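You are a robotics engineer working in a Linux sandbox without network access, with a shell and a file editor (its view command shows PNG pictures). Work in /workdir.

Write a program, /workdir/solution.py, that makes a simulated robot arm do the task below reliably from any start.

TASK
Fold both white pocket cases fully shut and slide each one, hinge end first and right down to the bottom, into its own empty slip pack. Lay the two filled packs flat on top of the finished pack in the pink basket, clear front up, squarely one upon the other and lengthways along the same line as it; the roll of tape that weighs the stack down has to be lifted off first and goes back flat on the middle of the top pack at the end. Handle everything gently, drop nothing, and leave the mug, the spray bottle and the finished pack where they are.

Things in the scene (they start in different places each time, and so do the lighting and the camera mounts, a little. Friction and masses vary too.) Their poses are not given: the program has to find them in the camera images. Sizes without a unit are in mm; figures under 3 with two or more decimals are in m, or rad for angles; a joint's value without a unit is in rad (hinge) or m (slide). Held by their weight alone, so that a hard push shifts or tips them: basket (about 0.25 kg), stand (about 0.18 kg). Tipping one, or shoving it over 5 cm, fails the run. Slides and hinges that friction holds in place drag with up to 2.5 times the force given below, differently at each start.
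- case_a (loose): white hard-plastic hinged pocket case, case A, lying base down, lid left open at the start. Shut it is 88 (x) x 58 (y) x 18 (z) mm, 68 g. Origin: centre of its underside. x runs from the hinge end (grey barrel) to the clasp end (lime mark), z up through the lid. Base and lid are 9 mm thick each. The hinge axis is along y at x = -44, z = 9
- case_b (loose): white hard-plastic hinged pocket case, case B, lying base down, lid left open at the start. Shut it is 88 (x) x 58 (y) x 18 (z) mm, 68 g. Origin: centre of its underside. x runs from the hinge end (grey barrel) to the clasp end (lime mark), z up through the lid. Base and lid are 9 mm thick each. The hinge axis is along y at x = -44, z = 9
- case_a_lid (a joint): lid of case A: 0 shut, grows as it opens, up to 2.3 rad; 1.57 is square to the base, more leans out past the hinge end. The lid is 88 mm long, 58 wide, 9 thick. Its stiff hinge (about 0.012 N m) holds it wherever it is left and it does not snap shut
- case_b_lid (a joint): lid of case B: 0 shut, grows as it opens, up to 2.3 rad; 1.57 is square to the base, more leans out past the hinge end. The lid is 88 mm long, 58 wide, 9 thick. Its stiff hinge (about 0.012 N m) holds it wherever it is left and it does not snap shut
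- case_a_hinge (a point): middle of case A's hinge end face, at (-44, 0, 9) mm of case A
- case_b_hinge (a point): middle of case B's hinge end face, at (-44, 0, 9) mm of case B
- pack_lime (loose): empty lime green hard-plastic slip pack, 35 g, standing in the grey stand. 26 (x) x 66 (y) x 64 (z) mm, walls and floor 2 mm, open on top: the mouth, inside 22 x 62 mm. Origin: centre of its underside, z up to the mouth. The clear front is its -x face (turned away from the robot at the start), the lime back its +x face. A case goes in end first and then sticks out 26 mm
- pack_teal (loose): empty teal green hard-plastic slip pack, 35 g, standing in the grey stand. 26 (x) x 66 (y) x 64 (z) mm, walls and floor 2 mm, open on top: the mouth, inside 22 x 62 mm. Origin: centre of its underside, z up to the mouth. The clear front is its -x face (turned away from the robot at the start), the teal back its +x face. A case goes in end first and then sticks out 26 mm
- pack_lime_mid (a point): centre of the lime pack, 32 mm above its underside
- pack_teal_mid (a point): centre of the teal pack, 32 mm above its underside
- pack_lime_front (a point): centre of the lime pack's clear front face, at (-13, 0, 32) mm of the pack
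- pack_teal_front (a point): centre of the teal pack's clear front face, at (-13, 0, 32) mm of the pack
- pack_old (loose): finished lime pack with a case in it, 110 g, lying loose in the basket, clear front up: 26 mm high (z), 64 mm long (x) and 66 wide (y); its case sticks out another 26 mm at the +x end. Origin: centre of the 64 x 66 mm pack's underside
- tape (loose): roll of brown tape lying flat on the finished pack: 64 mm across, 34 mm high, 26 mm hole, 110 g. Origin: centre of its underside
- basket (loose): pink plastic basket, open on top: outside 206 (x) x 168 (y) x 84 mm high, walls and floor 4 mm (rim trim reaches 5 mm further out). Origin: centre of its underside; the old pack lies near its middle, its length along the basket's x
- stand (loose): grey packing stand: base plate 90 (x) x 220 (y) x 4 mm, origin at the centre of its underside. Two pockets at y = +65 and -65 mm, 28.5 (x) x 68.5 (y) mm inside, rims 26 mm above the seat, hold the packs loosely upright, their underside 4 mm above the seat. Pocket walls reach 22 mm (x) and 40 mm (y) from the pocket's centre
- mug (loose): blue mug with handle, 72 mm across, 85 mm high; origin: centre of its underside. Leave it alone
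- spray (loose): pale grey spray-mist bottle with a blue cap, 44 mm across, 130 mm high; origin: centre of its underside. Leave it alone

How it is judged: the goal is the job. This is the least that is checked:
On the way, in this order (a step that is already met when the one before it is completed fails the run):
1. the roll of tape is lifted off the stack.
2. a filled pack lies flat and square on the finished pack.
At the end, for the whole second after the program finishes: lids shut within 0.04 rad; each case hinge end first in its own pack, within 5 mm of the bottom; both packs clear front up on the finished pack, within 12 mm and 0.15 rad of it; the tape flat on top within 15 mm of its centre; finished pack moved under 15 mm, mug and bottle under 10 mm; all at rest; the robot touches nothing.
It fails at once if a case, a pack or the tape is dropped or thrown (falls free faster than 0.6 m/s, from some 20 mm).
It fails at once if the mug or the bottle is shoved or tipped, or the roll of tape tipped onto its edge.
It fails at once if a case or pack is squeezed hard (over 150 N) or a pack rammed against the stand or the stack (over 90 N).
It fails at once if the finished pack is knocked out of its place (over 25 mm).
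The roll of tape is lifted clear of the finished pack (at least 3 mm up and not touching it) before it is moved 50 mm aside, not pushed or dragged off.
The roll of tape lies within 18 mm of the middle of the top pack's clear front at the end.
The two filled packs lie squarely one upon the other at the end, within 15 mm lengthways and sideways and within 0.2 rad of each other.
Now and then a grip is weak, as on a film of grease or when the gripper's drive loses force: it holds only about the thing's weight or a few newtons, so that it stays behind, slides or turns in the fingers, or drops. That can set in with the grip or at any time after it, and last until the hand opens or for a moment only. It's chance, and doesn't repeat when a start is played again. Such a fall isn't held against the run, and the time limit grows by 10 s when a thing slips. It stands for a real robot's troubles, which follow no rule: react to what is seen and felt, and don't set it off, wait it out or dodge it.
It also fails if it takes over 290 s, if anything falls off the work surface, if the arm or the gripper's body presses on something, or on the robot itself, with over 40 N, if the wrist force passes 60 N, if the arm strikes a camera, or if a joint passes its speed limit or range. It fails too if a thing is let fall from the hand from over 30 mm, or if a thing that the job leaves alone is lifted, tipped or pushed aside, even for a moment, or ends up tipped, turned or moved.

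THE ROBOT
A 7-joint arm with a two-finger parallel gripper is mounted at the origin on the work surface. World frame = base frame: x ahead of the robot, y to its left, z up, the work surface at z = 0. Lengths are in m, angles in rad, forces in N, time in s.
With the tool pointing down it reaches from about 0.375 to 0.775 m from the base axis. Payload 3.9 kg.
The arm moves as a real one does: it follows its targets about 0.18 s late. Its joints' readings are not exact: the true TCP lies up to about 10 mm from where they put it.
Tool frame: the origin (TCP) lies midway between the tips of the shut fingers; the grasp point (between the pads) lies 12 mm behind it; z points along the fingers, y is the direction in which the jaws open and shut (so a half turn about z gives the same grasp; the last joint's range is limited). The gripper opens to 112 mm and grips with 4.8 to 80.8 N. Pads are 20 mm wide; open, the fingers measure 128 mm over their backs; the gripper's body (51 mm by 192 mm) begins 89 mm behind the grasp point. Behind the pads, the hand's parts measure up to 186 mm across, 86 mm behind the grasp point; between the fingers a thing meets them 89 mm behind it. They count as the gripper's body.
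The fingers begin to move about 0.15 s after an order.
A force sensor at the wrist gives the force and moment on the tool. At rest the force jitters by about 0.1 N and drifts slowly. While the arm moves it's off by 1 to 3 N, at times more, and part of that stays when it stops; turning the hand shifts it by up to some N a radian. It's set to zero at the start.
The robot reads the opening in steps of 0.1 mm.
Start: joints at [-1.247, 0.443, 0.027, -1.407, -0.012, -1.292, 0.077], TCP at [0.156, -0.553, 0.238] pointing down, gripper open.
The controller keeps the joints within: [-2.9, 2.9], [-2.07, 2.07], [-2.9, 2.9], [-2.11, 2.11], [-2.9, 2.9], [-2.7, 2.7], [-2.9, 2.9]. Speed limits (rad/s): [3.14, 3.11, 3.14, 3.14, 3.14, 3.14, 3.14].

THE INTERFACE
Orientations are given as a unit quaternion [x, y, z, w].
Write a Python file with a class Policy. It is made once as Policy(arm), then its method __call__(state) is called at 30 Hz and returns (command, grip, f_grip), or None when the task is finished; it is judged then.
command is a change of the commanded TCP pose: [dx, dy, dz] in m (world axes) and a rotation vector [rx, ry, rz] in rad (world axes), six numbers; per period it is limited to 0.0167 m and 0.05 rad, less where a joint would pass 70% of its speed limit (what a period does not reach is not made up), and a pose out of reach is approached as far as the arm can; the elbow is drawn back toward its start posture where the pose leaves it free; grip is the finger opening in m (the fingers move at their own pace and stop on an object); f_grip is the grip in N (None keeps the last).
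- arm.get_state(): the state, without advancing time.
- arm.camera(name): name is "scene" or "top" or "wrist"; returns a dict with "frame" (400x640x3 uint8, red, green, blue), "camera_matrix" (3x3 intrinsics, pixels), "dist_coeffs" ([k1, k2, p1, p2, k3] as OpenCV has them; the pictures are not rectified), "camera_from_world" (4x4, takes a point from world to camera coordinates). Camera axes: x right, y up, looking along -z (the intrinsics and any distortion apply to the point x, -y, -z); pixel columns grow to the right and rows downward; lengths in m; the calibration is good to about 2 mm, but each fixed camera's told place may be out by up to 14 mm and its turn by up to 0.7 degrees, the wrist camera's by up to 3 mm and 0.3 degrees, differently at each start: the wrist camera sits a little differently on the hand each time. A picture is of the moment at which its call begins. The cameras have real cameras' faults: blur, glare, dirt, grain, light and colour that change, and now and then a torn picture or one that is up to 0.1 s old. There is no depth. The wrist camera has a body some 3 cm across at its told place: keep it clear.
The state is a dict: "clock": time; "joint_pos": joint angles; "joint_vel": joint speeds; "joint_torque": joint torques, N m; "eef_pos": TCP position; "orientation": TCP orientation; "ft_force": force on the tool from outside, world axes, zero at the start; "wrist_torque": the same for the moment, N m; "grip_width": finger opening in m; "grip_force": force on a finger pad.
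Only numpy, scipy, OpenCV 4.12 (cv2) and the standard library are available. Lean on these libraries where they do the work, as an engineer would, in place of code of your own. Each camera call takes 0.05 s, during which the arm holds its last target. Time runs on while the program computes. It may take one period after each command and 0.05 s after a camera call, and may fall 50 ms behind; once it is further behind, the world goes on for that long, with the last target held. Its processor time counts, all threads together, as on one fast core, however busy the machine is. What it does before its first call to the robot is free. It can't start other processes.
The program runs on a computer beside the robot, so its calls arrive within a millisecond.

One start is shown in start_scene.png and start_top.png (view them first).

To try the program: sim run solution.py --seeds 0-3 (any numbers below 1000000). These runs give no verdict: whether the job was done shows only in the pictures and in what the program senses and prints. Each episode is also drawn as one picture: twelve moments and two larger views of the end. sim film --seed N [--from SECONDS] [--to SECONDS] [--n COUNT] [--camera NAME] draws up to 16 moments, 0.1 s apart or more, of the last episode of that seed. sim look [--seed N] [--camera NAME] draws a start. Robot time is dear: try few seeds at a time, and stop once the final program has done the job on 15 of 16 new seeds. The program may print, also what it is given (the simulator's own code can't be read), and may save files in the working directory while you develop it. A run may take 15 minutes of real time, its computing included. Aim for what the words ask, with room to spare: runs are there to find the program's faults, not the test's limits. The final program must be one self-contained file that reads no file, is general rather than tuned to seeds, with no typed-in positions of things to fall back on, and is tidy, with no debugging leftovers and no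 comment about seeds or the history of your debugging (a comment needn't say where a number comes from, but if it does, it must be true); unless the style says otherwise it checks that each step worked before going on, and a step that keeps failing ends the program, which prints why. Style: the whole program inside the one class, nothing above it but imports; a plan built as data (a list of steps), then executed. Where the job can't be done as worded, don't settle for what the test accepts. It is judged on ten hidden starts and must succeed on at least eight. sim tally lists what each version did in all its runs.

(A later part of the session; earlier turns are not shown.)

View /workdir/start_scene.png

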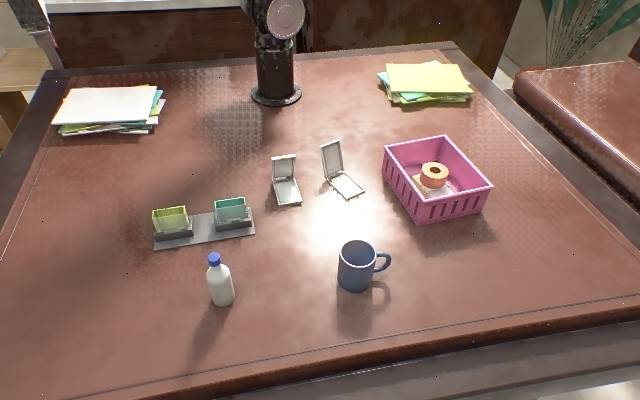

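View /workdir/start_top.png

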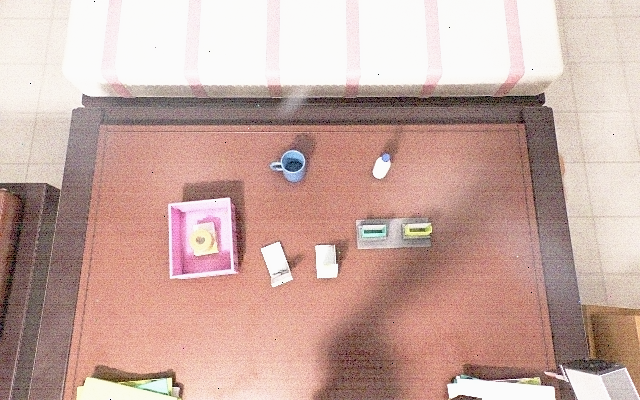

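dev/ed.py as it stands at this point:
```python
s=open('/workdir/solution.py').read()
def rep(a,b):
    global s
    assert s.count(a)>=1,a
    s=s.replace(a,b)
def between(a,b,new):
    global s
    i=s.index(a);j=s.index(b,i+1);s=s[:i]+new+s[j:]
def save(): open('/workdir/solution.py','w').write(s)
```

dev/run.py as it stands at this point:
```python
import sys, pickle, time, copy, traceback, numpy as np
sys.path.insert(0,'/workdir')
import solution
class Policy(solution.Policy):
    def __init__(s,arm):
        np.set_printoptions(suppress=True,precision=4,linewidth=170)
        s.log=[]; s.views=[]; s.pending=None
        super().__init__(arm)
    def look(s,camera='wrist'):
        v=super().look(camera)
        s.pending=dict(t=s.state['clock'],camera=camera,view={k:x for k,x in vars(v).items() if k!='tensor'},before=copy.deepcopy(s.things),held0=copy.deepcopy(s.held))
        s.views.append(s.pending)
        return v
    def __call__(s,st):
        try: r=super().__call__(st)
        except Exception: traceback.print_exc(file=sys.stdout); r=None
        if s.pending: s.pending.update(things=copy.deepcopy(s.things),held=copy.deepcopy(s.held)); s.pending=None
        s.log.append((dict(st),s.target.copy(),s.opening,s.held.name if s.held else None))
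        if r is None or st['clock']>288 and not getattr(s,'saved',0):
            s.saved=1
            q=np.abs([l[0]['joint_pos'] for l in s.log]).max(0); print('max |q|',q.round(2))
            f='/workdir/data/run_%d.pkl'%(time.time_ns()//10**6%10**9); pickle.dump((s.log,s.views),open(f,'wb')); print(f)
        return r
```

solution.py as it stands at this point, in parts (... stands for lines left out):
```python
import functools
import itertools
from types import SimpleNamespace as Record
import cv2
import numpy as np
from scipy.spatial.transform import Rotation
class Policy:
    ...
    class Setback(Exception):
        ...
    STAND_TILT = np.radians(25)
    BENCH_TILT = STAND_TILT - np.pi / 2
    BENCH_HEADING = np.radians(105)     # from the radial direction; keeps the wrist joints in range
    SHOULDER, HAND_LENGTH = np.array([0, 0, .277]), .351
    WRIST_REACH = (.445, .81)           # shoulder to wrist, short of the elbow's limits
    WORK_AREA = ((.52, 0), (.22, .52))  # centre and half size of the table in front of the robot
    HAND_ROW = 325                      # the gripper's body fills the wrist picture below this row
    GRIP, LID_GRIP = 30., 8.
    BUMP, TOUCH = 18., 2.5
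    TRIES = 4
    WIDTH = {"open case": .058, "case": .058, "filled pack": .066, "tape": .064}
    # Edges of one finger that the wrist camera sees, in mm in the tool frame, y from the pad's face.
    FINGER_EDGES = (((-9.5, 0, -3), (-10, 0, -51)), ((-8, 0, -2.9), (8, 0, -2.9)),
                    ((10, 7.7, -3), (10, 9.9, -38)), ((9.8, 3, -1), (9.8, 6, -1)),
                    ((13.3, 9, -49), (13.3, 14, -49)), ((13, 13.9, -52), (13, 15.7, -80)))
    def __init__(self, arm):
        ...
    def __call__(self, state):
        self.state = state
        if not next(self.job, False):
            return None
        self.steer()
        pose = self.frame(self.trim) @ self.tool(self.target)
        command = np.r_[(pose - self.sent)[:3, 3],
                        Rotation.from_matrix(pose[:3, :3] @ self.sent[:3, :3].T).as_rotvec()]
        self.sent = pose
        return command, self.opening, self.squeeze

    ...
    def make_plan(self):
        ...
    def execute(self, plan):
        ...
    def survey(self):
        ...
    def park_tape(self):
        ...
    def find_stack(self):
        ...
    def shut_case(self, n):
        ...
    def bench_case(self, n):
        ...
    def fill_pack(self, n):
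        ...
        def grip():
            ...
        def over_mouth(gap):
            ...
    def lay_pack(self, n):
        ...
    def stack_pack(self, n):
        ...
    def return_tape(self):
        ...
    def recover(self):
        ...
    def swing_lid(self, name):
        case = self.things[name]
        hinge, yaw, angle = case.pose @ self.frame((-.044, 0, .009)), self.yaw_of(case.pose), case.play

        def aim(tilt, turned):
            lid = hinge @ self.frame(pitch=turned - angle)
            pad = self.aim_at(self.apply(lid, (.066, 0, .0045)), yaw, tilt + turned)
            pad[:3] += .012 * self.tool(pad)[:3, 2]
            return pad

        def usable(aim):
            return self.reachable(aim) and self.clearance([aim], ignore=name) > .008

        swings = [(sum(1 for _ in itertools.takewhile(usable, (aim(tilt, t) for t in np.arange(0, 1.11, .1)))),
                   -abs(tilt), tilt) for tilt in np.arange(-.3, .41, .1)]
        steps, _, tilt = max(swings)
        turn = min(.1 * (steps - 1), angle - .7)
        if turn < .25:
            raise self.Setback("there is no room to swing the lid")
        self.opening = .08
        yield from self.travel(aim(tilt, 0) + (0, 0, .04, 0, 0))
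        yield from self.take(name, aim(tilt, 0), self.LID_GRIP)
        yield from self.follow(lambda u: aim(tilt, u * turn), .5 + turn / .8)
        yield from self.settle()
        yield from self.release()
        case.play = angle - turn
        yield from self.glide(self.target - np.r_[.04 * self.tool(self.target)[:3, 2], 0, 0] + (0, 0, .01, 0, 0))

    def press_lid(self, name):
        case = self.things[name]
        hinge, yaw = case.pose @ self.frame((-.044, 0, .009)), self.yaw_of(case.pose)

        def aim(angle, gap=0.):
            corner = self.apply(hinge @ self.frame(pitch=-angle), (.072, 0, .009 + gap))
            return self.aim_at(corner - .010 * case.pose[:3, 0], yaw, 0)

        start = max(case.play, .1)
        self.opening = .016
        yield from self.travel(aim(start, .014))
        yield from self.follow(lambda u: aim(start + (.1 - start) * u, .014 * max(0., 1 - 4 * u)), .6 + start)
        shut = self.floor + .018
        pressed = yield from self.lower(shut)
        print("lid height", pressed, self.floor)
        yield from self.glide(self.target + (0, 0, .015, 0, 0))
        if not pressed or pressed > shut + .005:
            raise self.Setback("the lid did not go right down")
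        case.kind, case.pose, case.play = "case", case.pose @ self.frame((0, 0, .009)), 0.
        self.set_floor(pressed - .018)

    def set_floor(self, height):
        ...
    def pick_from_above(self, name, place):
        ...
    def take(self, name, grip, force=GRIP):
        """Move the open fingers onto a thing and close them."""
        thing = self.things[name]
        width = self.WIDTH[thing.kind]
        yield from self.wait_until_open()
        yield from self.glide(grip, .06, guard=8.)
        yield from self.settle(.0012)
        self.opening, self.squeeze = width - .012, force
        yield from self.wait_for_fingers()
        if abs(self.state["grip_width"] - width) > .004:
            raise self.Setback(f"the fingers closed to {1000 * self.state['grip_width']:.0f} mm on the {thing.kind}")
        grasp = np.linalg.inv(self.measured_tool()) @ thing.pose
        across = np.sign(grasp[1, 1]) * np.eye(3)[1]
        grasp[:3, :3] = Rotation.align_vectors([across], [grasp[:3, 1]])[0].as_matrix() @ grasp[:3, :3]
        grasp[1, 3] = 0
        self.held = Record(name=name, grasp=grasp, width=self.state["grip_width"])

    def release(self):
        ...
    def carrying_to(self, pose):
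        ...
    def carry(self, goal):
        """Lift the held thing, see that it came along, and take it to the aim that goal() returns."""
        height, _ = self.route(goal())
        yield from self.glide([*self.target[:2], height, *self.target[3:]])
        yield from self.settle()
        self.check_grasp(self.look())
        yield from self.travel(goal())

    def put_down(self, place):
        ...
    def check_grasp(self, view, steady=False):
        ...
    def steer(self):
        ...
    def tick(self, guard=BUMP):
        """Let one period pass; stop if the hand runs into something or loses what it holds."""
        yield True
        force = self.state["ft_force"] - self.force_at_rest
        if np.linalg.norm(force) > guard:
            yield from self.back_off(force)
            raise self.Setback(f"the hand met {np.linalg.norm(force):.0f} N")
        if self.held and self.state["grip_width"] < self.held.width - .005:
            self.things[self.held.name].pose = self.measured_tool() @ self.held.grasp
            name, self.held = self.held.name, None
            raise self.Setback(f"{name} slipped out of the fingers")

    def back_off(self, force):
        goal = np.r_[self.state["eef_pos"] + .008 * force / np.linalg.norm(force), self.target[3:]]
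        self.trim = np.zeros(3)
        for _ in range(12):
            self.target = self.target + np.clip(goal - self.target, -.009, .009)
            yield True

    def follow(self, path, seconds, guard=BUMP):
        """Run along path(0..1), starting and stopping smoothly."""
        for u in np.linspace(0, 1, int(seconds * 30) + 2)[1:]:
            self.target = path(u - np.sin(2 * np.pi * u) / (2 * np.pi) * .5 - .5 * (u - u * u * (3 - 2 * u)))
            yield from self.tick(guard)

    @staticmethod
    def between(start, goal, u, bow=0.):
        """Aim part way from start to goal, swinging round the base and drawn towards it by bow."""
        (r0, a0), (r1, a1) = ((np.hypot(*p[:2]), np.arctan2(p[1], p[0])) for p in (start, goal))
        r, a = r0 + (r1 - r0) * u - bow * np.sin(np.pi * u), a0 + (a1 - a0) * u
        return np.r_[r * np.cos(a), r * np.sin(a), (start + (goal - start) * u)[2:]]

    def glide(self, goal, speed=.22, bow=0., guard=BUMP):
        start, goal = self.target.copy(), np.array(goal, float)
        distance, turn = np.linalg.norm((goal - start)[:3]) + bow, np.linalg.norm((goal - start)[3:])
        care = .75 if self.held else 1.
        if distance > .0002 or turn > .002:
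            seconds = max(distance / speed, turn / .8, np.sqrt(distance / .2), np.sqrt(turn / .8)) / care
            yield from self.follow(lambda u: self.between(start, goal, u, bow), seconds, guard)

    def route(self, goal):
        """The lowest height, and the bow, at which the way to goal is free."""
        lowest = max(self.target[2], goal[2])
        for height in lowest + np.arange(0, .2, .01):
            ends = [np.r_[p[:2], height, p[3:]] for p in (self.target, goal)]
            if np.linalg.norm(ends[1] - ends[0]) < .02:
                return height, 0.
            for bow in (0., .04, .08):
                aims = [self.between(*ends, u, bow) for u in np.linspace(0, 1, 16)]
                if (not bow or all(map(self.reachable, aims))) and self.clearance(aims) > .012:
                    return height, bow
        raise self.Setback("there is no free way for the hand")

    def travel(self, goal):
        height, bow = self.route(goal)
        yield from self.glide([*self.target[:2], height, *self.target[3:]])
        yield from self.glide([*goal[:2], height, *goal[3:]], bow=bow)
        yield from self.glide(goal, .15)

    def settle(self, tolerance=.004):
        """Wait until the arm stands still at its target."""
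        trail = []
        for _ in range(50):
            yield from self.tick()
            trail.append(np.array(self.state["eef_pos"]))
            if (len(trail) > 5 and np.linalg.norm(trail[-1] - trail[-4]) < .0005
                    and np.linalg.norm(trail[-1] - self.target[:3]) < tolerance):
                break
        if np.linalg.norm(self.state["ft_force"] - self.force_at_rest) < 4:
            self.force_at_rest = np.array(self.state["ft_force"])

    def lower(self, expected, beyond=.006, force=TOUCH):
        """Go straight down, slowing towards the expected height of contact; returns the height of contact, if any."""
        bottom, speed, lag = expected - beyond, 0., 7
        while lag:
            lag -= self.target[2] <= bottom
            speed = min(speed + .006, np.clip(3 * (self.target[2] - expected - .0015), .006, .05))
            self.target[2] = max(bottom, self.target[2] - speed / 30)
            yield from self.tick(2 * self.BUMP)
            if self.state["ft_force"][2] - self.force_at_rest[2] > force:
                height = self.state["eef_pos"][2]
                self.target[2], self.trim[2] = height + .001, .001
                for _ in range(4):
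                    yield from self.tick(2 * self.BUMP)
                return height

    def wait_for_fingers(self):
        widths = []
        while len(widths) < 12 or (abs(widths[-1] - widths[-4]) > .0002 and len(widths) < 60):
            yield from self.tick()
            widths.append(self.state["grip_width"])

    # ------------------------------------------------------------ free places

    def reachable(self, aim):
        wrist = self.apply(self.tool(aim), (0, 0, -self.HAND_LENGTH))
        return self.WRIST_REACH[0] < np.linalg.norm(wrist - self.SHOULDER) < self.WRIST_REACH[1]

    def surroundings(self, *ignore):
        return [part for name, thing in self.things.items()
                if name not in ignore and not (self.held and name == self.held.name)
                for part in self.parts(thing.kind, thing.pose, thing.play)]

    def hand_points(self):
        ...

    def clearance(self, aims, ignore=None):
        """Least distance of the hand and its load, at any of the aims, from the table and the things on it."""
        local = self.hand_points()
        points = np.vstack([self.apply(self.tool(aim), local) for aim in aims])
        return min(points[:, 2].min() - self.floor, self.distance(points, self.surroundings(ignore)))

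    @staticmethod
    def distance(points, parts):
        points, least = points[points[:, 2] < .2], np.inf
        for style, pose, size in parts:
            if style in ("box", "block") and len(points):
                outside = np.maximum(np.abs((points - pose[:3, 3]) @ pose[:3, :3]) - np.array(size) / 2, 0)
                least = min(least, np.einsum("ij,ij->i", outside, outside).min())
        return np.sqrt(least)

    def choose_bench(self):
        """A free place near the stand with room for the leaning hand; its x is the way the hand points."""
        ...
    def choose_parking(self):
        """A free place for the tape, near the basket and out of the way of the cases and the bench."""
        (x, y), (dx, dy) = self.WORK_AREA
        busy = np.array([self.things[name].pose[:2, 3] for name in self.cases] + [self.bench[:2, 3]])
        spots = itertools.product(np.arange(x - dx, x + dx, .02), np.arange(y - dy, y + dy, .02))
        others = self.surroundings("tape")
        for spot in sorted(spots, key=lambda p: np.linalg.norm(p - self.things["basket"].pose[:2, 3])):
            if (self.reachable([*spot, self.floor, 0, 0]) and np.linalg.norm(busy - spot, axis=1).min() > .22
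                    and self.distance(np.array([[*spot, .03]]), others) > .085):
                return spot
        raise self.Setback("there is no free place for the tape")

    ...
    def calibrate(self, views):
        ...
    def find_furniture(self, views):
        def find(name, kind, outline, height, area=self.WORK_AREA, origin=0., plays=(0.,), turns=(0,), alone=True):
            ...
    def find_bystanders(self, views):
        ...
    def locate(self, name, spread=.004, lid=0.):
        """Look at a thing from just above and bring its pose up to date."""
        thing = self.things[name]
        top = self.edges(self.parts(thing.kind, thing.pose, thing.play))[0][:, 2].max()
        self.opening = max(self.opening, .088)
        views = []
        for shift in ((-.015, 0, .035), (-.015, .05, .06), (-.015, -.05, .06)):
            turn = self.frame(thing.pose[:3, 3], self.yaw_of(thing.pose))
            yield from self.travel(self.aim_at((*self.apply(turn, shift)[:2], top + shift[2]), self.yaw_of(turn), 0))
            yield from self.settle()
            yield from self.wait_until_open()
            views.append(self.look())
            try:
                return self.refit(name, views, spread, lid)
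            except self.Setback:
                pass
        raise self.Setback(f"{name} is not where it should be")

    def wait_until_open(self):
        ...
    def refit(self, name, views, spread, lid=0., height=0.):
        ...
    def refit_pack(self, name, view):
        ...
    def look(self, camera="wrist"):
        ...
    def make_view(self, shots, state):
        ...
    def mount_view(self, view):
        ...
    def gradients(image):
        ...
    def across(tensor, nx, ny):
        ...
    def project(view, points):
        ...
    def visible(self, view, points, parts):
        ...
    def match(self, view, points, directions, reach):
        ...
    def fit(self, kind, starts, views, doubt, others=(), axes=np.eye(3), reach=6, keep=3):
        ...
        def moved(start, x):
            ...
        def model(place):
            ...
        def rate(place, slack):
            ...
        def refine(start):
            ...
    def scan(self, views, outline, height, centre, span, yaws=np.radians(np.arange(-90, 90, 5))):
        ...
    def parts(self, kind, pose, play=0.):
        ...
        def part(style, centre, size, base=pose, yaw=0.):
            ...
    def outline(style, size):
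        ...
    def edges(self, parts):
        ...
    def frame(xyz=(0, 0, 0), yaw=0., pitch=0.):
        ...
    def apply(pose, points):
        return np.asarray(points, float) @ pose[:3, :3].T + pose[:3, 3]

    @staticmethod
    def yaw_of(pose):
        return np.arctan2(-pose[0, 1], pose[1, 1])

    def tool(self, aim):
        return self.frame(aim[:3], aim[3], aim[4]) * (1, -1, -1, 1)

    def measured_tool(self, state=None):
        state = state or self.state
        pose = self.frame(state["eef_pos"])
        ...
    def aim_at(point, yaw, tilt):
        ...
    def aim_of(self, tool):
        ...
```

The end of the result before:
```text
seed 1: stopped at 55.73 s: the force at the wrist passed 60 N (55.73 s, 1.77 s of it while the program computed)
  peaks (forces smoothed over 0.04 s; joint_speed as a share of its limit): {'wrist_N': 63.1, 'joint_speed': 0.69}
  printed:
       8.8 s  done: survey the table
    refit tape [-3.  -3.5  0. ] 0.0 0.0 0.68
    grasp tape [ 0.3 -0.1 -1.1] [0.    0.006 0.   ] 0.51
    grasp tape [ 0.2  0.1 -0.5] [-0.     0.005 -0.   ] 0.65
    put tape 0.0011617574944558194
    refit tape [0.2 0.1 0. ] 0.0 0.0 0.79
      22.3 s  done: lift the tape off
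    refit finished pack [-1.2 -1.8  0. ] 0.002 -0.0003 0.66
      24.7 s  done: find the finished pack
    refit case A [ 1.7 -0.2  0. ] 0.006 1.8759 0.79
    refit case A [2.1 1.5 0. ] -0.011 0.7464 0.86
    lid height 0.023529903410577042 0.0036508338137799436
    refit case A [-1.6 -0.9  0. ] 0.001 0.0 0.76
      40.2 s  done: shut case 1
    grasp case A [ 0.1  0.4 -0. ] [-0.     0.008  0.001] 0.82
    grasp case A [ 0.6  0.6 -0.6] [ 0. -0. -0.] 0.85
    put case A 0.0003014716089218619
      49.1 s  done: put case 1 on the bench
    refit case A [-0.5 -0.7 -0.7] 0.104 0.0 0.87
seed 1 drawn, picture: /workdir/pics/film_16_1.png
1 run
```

```bash
cd /workdir; sim film --seed 1 --from 48.5 --to 55.7 --n 12 --camera scene
```

```text
picture: /workdir/pics/part_0_1.png
```

View /workdir/pics/part_0_1.png

View /workdir/pics/film_16_1.png

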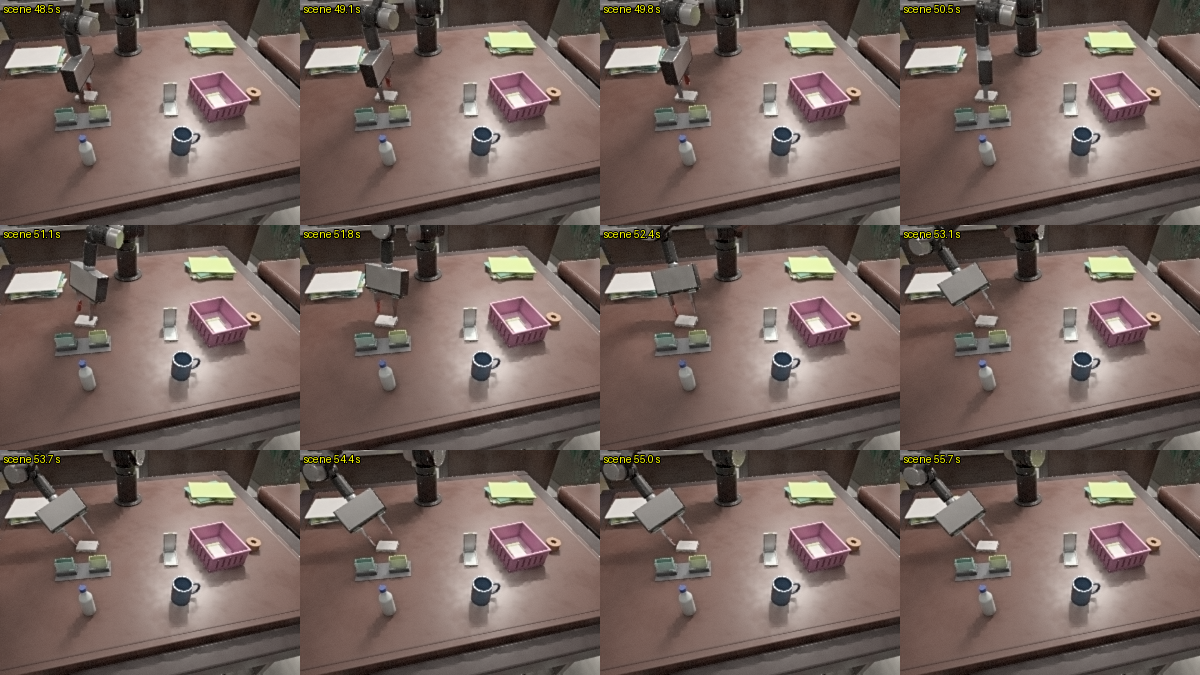

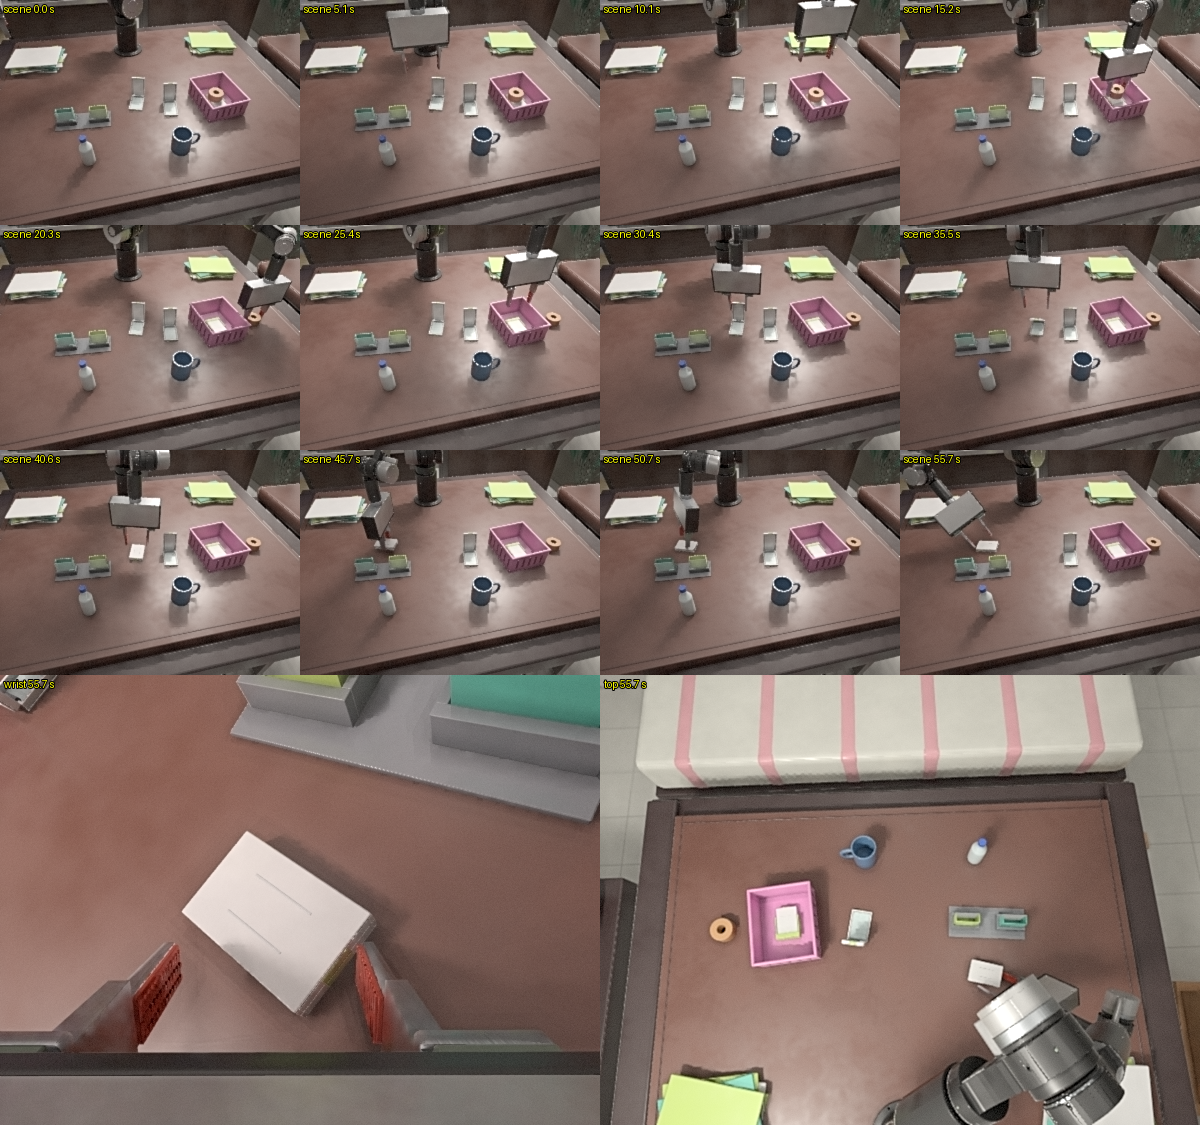

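```bash
cd /workdir; python3 - <<'EOF'
import sys; sys.path.insert(0,'dev')
from ed import *
rep("GRIP, LID_GRIP = 30., 8.","GRIP, LID_GRIP = 20., 8.")
between("        pose = self.frame(self.trim) @","        return command, self",'''        pose = self.frame(self.trim) @ self.tool(self.target)
        command = self.difference(pose, self.sent)
        command /= max(1., np.linalg.norm(command[:3]) / .016, np.linalg.norm(command[3:]) / .048)
        self.sent[:3, :3] = Rotation.from_rotvec(command[3:]).as_matrix() @ self.sent[:3, :3]
        self.sent[:3, 3] += command[:3]
''')
rep("    def tool(self, aim):",'''    @staticmethod
    def difference(a, b):
        """The shift and the rotation vector that take pose b to pose a."""
        return np.r_[(a - b)[:3, 3], Rotation.from_matrix(a[:3, :3] @ b[:3, :3].T).as_rotvec()]

    def tool(self, aim):''')
rep('''        if self.held and self.state["grip_width"] <''','''        behind = self.difference(self.tool(self.recent[5]), self.measured_tool())
        if np.linalg.norm(behind[:3]) > .04 or np.linalg.norm(behind[3:]) > .15:
            yield from self.halt()
            raise self.Setback("the arm could not follow its path")
        if self.held and self.state["grip_width"] <''')
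between("    def back_off","    def settle",'''    def back_off(self, force):
        self.target[:3] = self.state["eef_pos"] + .008 * force / np.linalg.norm(force)
        self.trim = np.zeros(3)
        yield from self.halt()

    def halt(self):
        """Let the arm come to rest and carry on from wherever that is."""
        for _ in range(15):
            yield True
        self.sent, self.trim = self.measured_tool(), np.zeros(3)
        self.target = self.aim_of(self.sent)
        self.recent = [self.target.copy()] * len(self.recent)

    def follow(self, aims, speed=.3, rate=1.3, guard=BUMP):
        """Run through the aims at a steady speed and turning rate, starting and stopping smoothly."""
        aims = np.vstack([self.target, aims])
        steps = np.diff(aims, axis=0)
        care = .75 if self.held else 1.
        periods = 30 / care * np.maximum(np.linalg.norm(steps[:, :3], axis=1) / speed,
                                         np.linalg.norm(steps[:, 3:], axis=1) / rate)
        times = np.r_[0, np.cumsum(periods)]
        if times[-1] > .02:
            window = np.hanning(int(np.clip(5 * np.sqrt(times[-1]) * max(speed, .15) / .3, 5, 16)) + 2)[1:-1]
            ticks = np.arange(2 - len(window), times[-1] + len(window))
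            for aim in np.transpose([np.convolve(np.interp(ticks, times, column), window / window.sum(), "valid")
                                     for column in aims.T]):
                self.target = aim.copy()
                yield from self.tick(guard)

    @staticmethod
    def between(start, goal, bow=0., leaning=(0, 1)):
        """Aims from start to goal round the base, drawn towards it by bow; the tilt changes during leaning."""
        u = np.linspace(0, 1, 21)
        (r0, a0), (r1, a1) = ((np.hypot(*p[:2]), np.arctan2(p[1], p[0])) for p in (start, goal))
        r, a = r0 + (r1 - r0) * u - bow * np.sin(np.pi * u), a0 + (a1 - a0) * u
        return np.c_[r * np.cos(a), r * np.sin(a), start[2:4] + np.outer(u, (goal - start)[2:4]),
                     np.interp(u, leaning, (start[4], goal[4]))]

    def glide(self, goal, speed=.2, guard=BUMP):
        yield from self.follow(self.between(self.target, np.array(goal, float)), speed, guard=guard)

    def route(self, goal):
        """The lowest level way to above goal that is free and within reach."""
        shapes = list(itertools.product((0., .04, .08), ((0, 1), (0, .45), (.55, 1))))
        for height in max(self.target[2], goal[2]) + np.arange(0, .2, .01):
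            start, end = (np.r_[p[:2], height, p[3:]] for p in (self.target, goal))
            if np.linalg.norm(end - start) < .02:
                return self.between(start, end)
            spare = min(0., self.spare_reach([start, end])) - .003
            for bow, leaning in shapes:
                if leaning == (0, 1) or abs(end[4] - start[4]) > .1:
                    aims = self.between(start, end, bow, leaning)
                    if self.spare_reach(aims) > spare and self.clearance(aims) > .012:
                        return aims
        raise self.Setback("there is no free way for the hand")

    def travel(self, goal):
        aims = self.route(goal)
        yield from self.glide(aims[0])
        yield from self.follow(aims)
        yield from self.glide(goal, .15)

''')
between("    def settle","    def lower",'''    def settle(self, tolerance=.004):
        """Wait until the arm stands still at its target, making up for any commands that it dropped."""
        trail = []
        for count in range(1, 61):
            yield from self.tick()
            trail.append(np.array(self.state["eef_pos"]))
            if len(trail) > 5 and np.linalg.norm(trail[-1] - trail[-4]) < .0005:
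                error = self.difference(self.tool(self.target), self.measured_tool())
                shift, turn = np.linalg.norm(error[:3]), np.linalg.norm(error[3:])
                if shift > .006 or turn > .012:
                    print("resync", error)
                    self.sent, trail = self.measured_tool(), []
                elif shift < tolerance or count > 45:
                    break
        else:
            raise self.Setback("the arm does not come to rest at its target")
        if np.linalg.norm(self.state["ft_force"] - self.force_at_rest) < 4:
            self.force_at_rest = np.array(self.state["ft_force"])

''')
between("    def reachable","    def surroundings",'''    def spare_reach(self, aims):
        """How far the wrist stays within its reach, at worst."""
        wrists = np.array([self.apply(self.tool(aim), (0, 0, -self.HAND_LENGTH)) for aim in aims])
        reach = np.linalg.norm(wrists - self.SHOULDER, axis=1)
        return min(reach.min() - self.WRIST_REACH[0], self.WRIST_REACH[1] - reach.max())

''')
rep("self.reachable(aim) and","self.spare_reach([aim]) > 0 and")
rep("self.reachable([*spot, self.floor, 0, 0]) and","self.spare_reach([[*spot, self.floor, 0, 0]]) > .02 and")
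rep("yield from self.follow(lambda u: aim(tilt, u * turn), .5 + turn / .8)","yield from self.follow([aim(tilt, t) for t in np.linspace(0, turn, 20)], rate=1.)")
rep("yield from self.follow(lambda u: aim(start + (.1 - start) * u, .014 * max(0., 1 - 4 * u)), .6 + start)","yield from self.follow([aim(angle) for angle in np.linspace(start, .1, 15)], .07)")
rep('''        height, _ = self.route(goal())
        yield from self.glide([*self.target[:2], height, *self.target[3:]])''','''        yield from self.glide(self.route(goal())[0])''')
rep('''        yield from self.wait_until_open()
        yield from self.glide(grip, .06, guard=8.)''','''        yield from self.wait_until_open()
        if np.linalg.norm(self.difference(self.tool(self.target), self.measured_tool())[:3]) > .003:
            yield from self.settle()
        yield from self.glide(grip, .07, guard=8.)''')
rep(".006, .05))",".006, .035))")
save()
s=open('dev/run.py').read()
s=s.replace("        if r is None or st['clock']>288 and not getattr(s,'saved',0):","        if r is None or (st['clock']>288 or np.linalg.norm(st['ft_force'])>40) and not getattr(s,'saved',0):")
open('dev/run.py','w').write(s)
EOF
sim run dev/run.py --seeds 1
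```

```text
seed 1: ran (100.92 s, 1.89 s of it while the program computed)
  peaks (forces smoothed over 0.04 s; joint_speed as a share of its limit): {'wrist_N': 18.72, 'joint_speed': 0.7}
  printed:
       9.8 s  done: survey the table
    refit tape [-2.5 -2.7  0. ] 0.0 0.0 0.68
    grasp tape [ 0.2 -0.1 -0.8] [-0.     0.006  0.   ] 0.55
    grasp tape [ 0.   0.1 -0.5] [ 0.     0.005 -0.   ] 0.67
    put tape 0.0011512124192887413
    refit tape [-0.   0.1  0. ] 0.0 0.0 0.81
      24.4 s  done: lift the tape off
    refit finished pack [-1.2 -1.6  0. ] 0.002 -0.0006 0.71
      26.8 s  done: find the finished pack
    refit case A [ 1.6 -0.2  0. ] 0.003 1.8701 0.78
    refit case A [2.1 0.8 0. ] -0.01 0.7241 0.85
    lid height 0.0236263130900724 0.0042045579160283515
    refit case A [-0.1 -0.3  0. ] -0.003 0.0 0.77
      42.7 s  done: shut case 1
    grasp case A [1.5 0.5 1. ] [ 0.     0.005 -0.   ] 0.84
    grasp case A [1.9 0.6 0.4] [ 0.     0.002 -0.   ] 0.88
    put case A 0.0019281339134000382
      51.8 s  done: put case 1 on the bench
    resync [ 0.0005  0.0006  0.0014  0.0387 -0.0705  0.0482]
    refit case A [-5.  -7.6 -2. ] 0.002 0.0 0.86
    grasp case A [0.1 0.2 0.4] [ 0.    -0.009 -0.001] 0.84
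    grasp case A [-0.1  0.5  0.3] [-0.    -0.004 -0.   ] 0.77
    pack [ 3.3 -0.6  2.7] -0.001 0.63 0.82
    grasp case A [-0.2 -0.   0.1] [-0.    -0.004 -0.   ] 0.77
    pack [-0.5 -0.2  0.4] -0.002 0.66 0.78
    bottom 0.0007834302654923797
    refit right pack [ 0.8 -0.7  0.6] 0.009 -0.0025 0.75
      76.6 s  done: slide case 1 into its pack
    grasp right pack [ 1.5  0.3 -0.2] [-0.     0.002  0.   ] 0.7
    resync [-0.0012  0.0002  0.0007  0.003  -0.0083  0.01  ]
    grasp right pack [ 1.7  0.  -0. ] [-0.    -0.001  0.   ] 0.77
    put right pack -0.0033713170814160583
      90.0 s  done: lay pack 1 flat
    resync [ 0.0002 -0.0011  0.0004  0.0568  0.0071 -0.0594]
    refit right pack [3.2 7.2 0. ] 0.021 -0.0001 0.78
      99.6 s  could not stack pack 1: the hand met 18 N
      99.6 s  could not lay pack 1 flat: no recovery
      99.6 s  could not lay pack 1 flat: no recovery
      99.6 s  could not lay pack 1 flat: no recovery
      99.6 s  could not lay pack 1 flat: no recovery
    Giving up: 'lay pack 1 flat' failed 4 times.
    max |q| [1.54 1.33 0.72 2.09 0.75 2.39 2.43]
    /workdir/data/run_222813225.pkl
seed 1 drawn, picture: /workdir/pics/film_17_1.png
1 run
```

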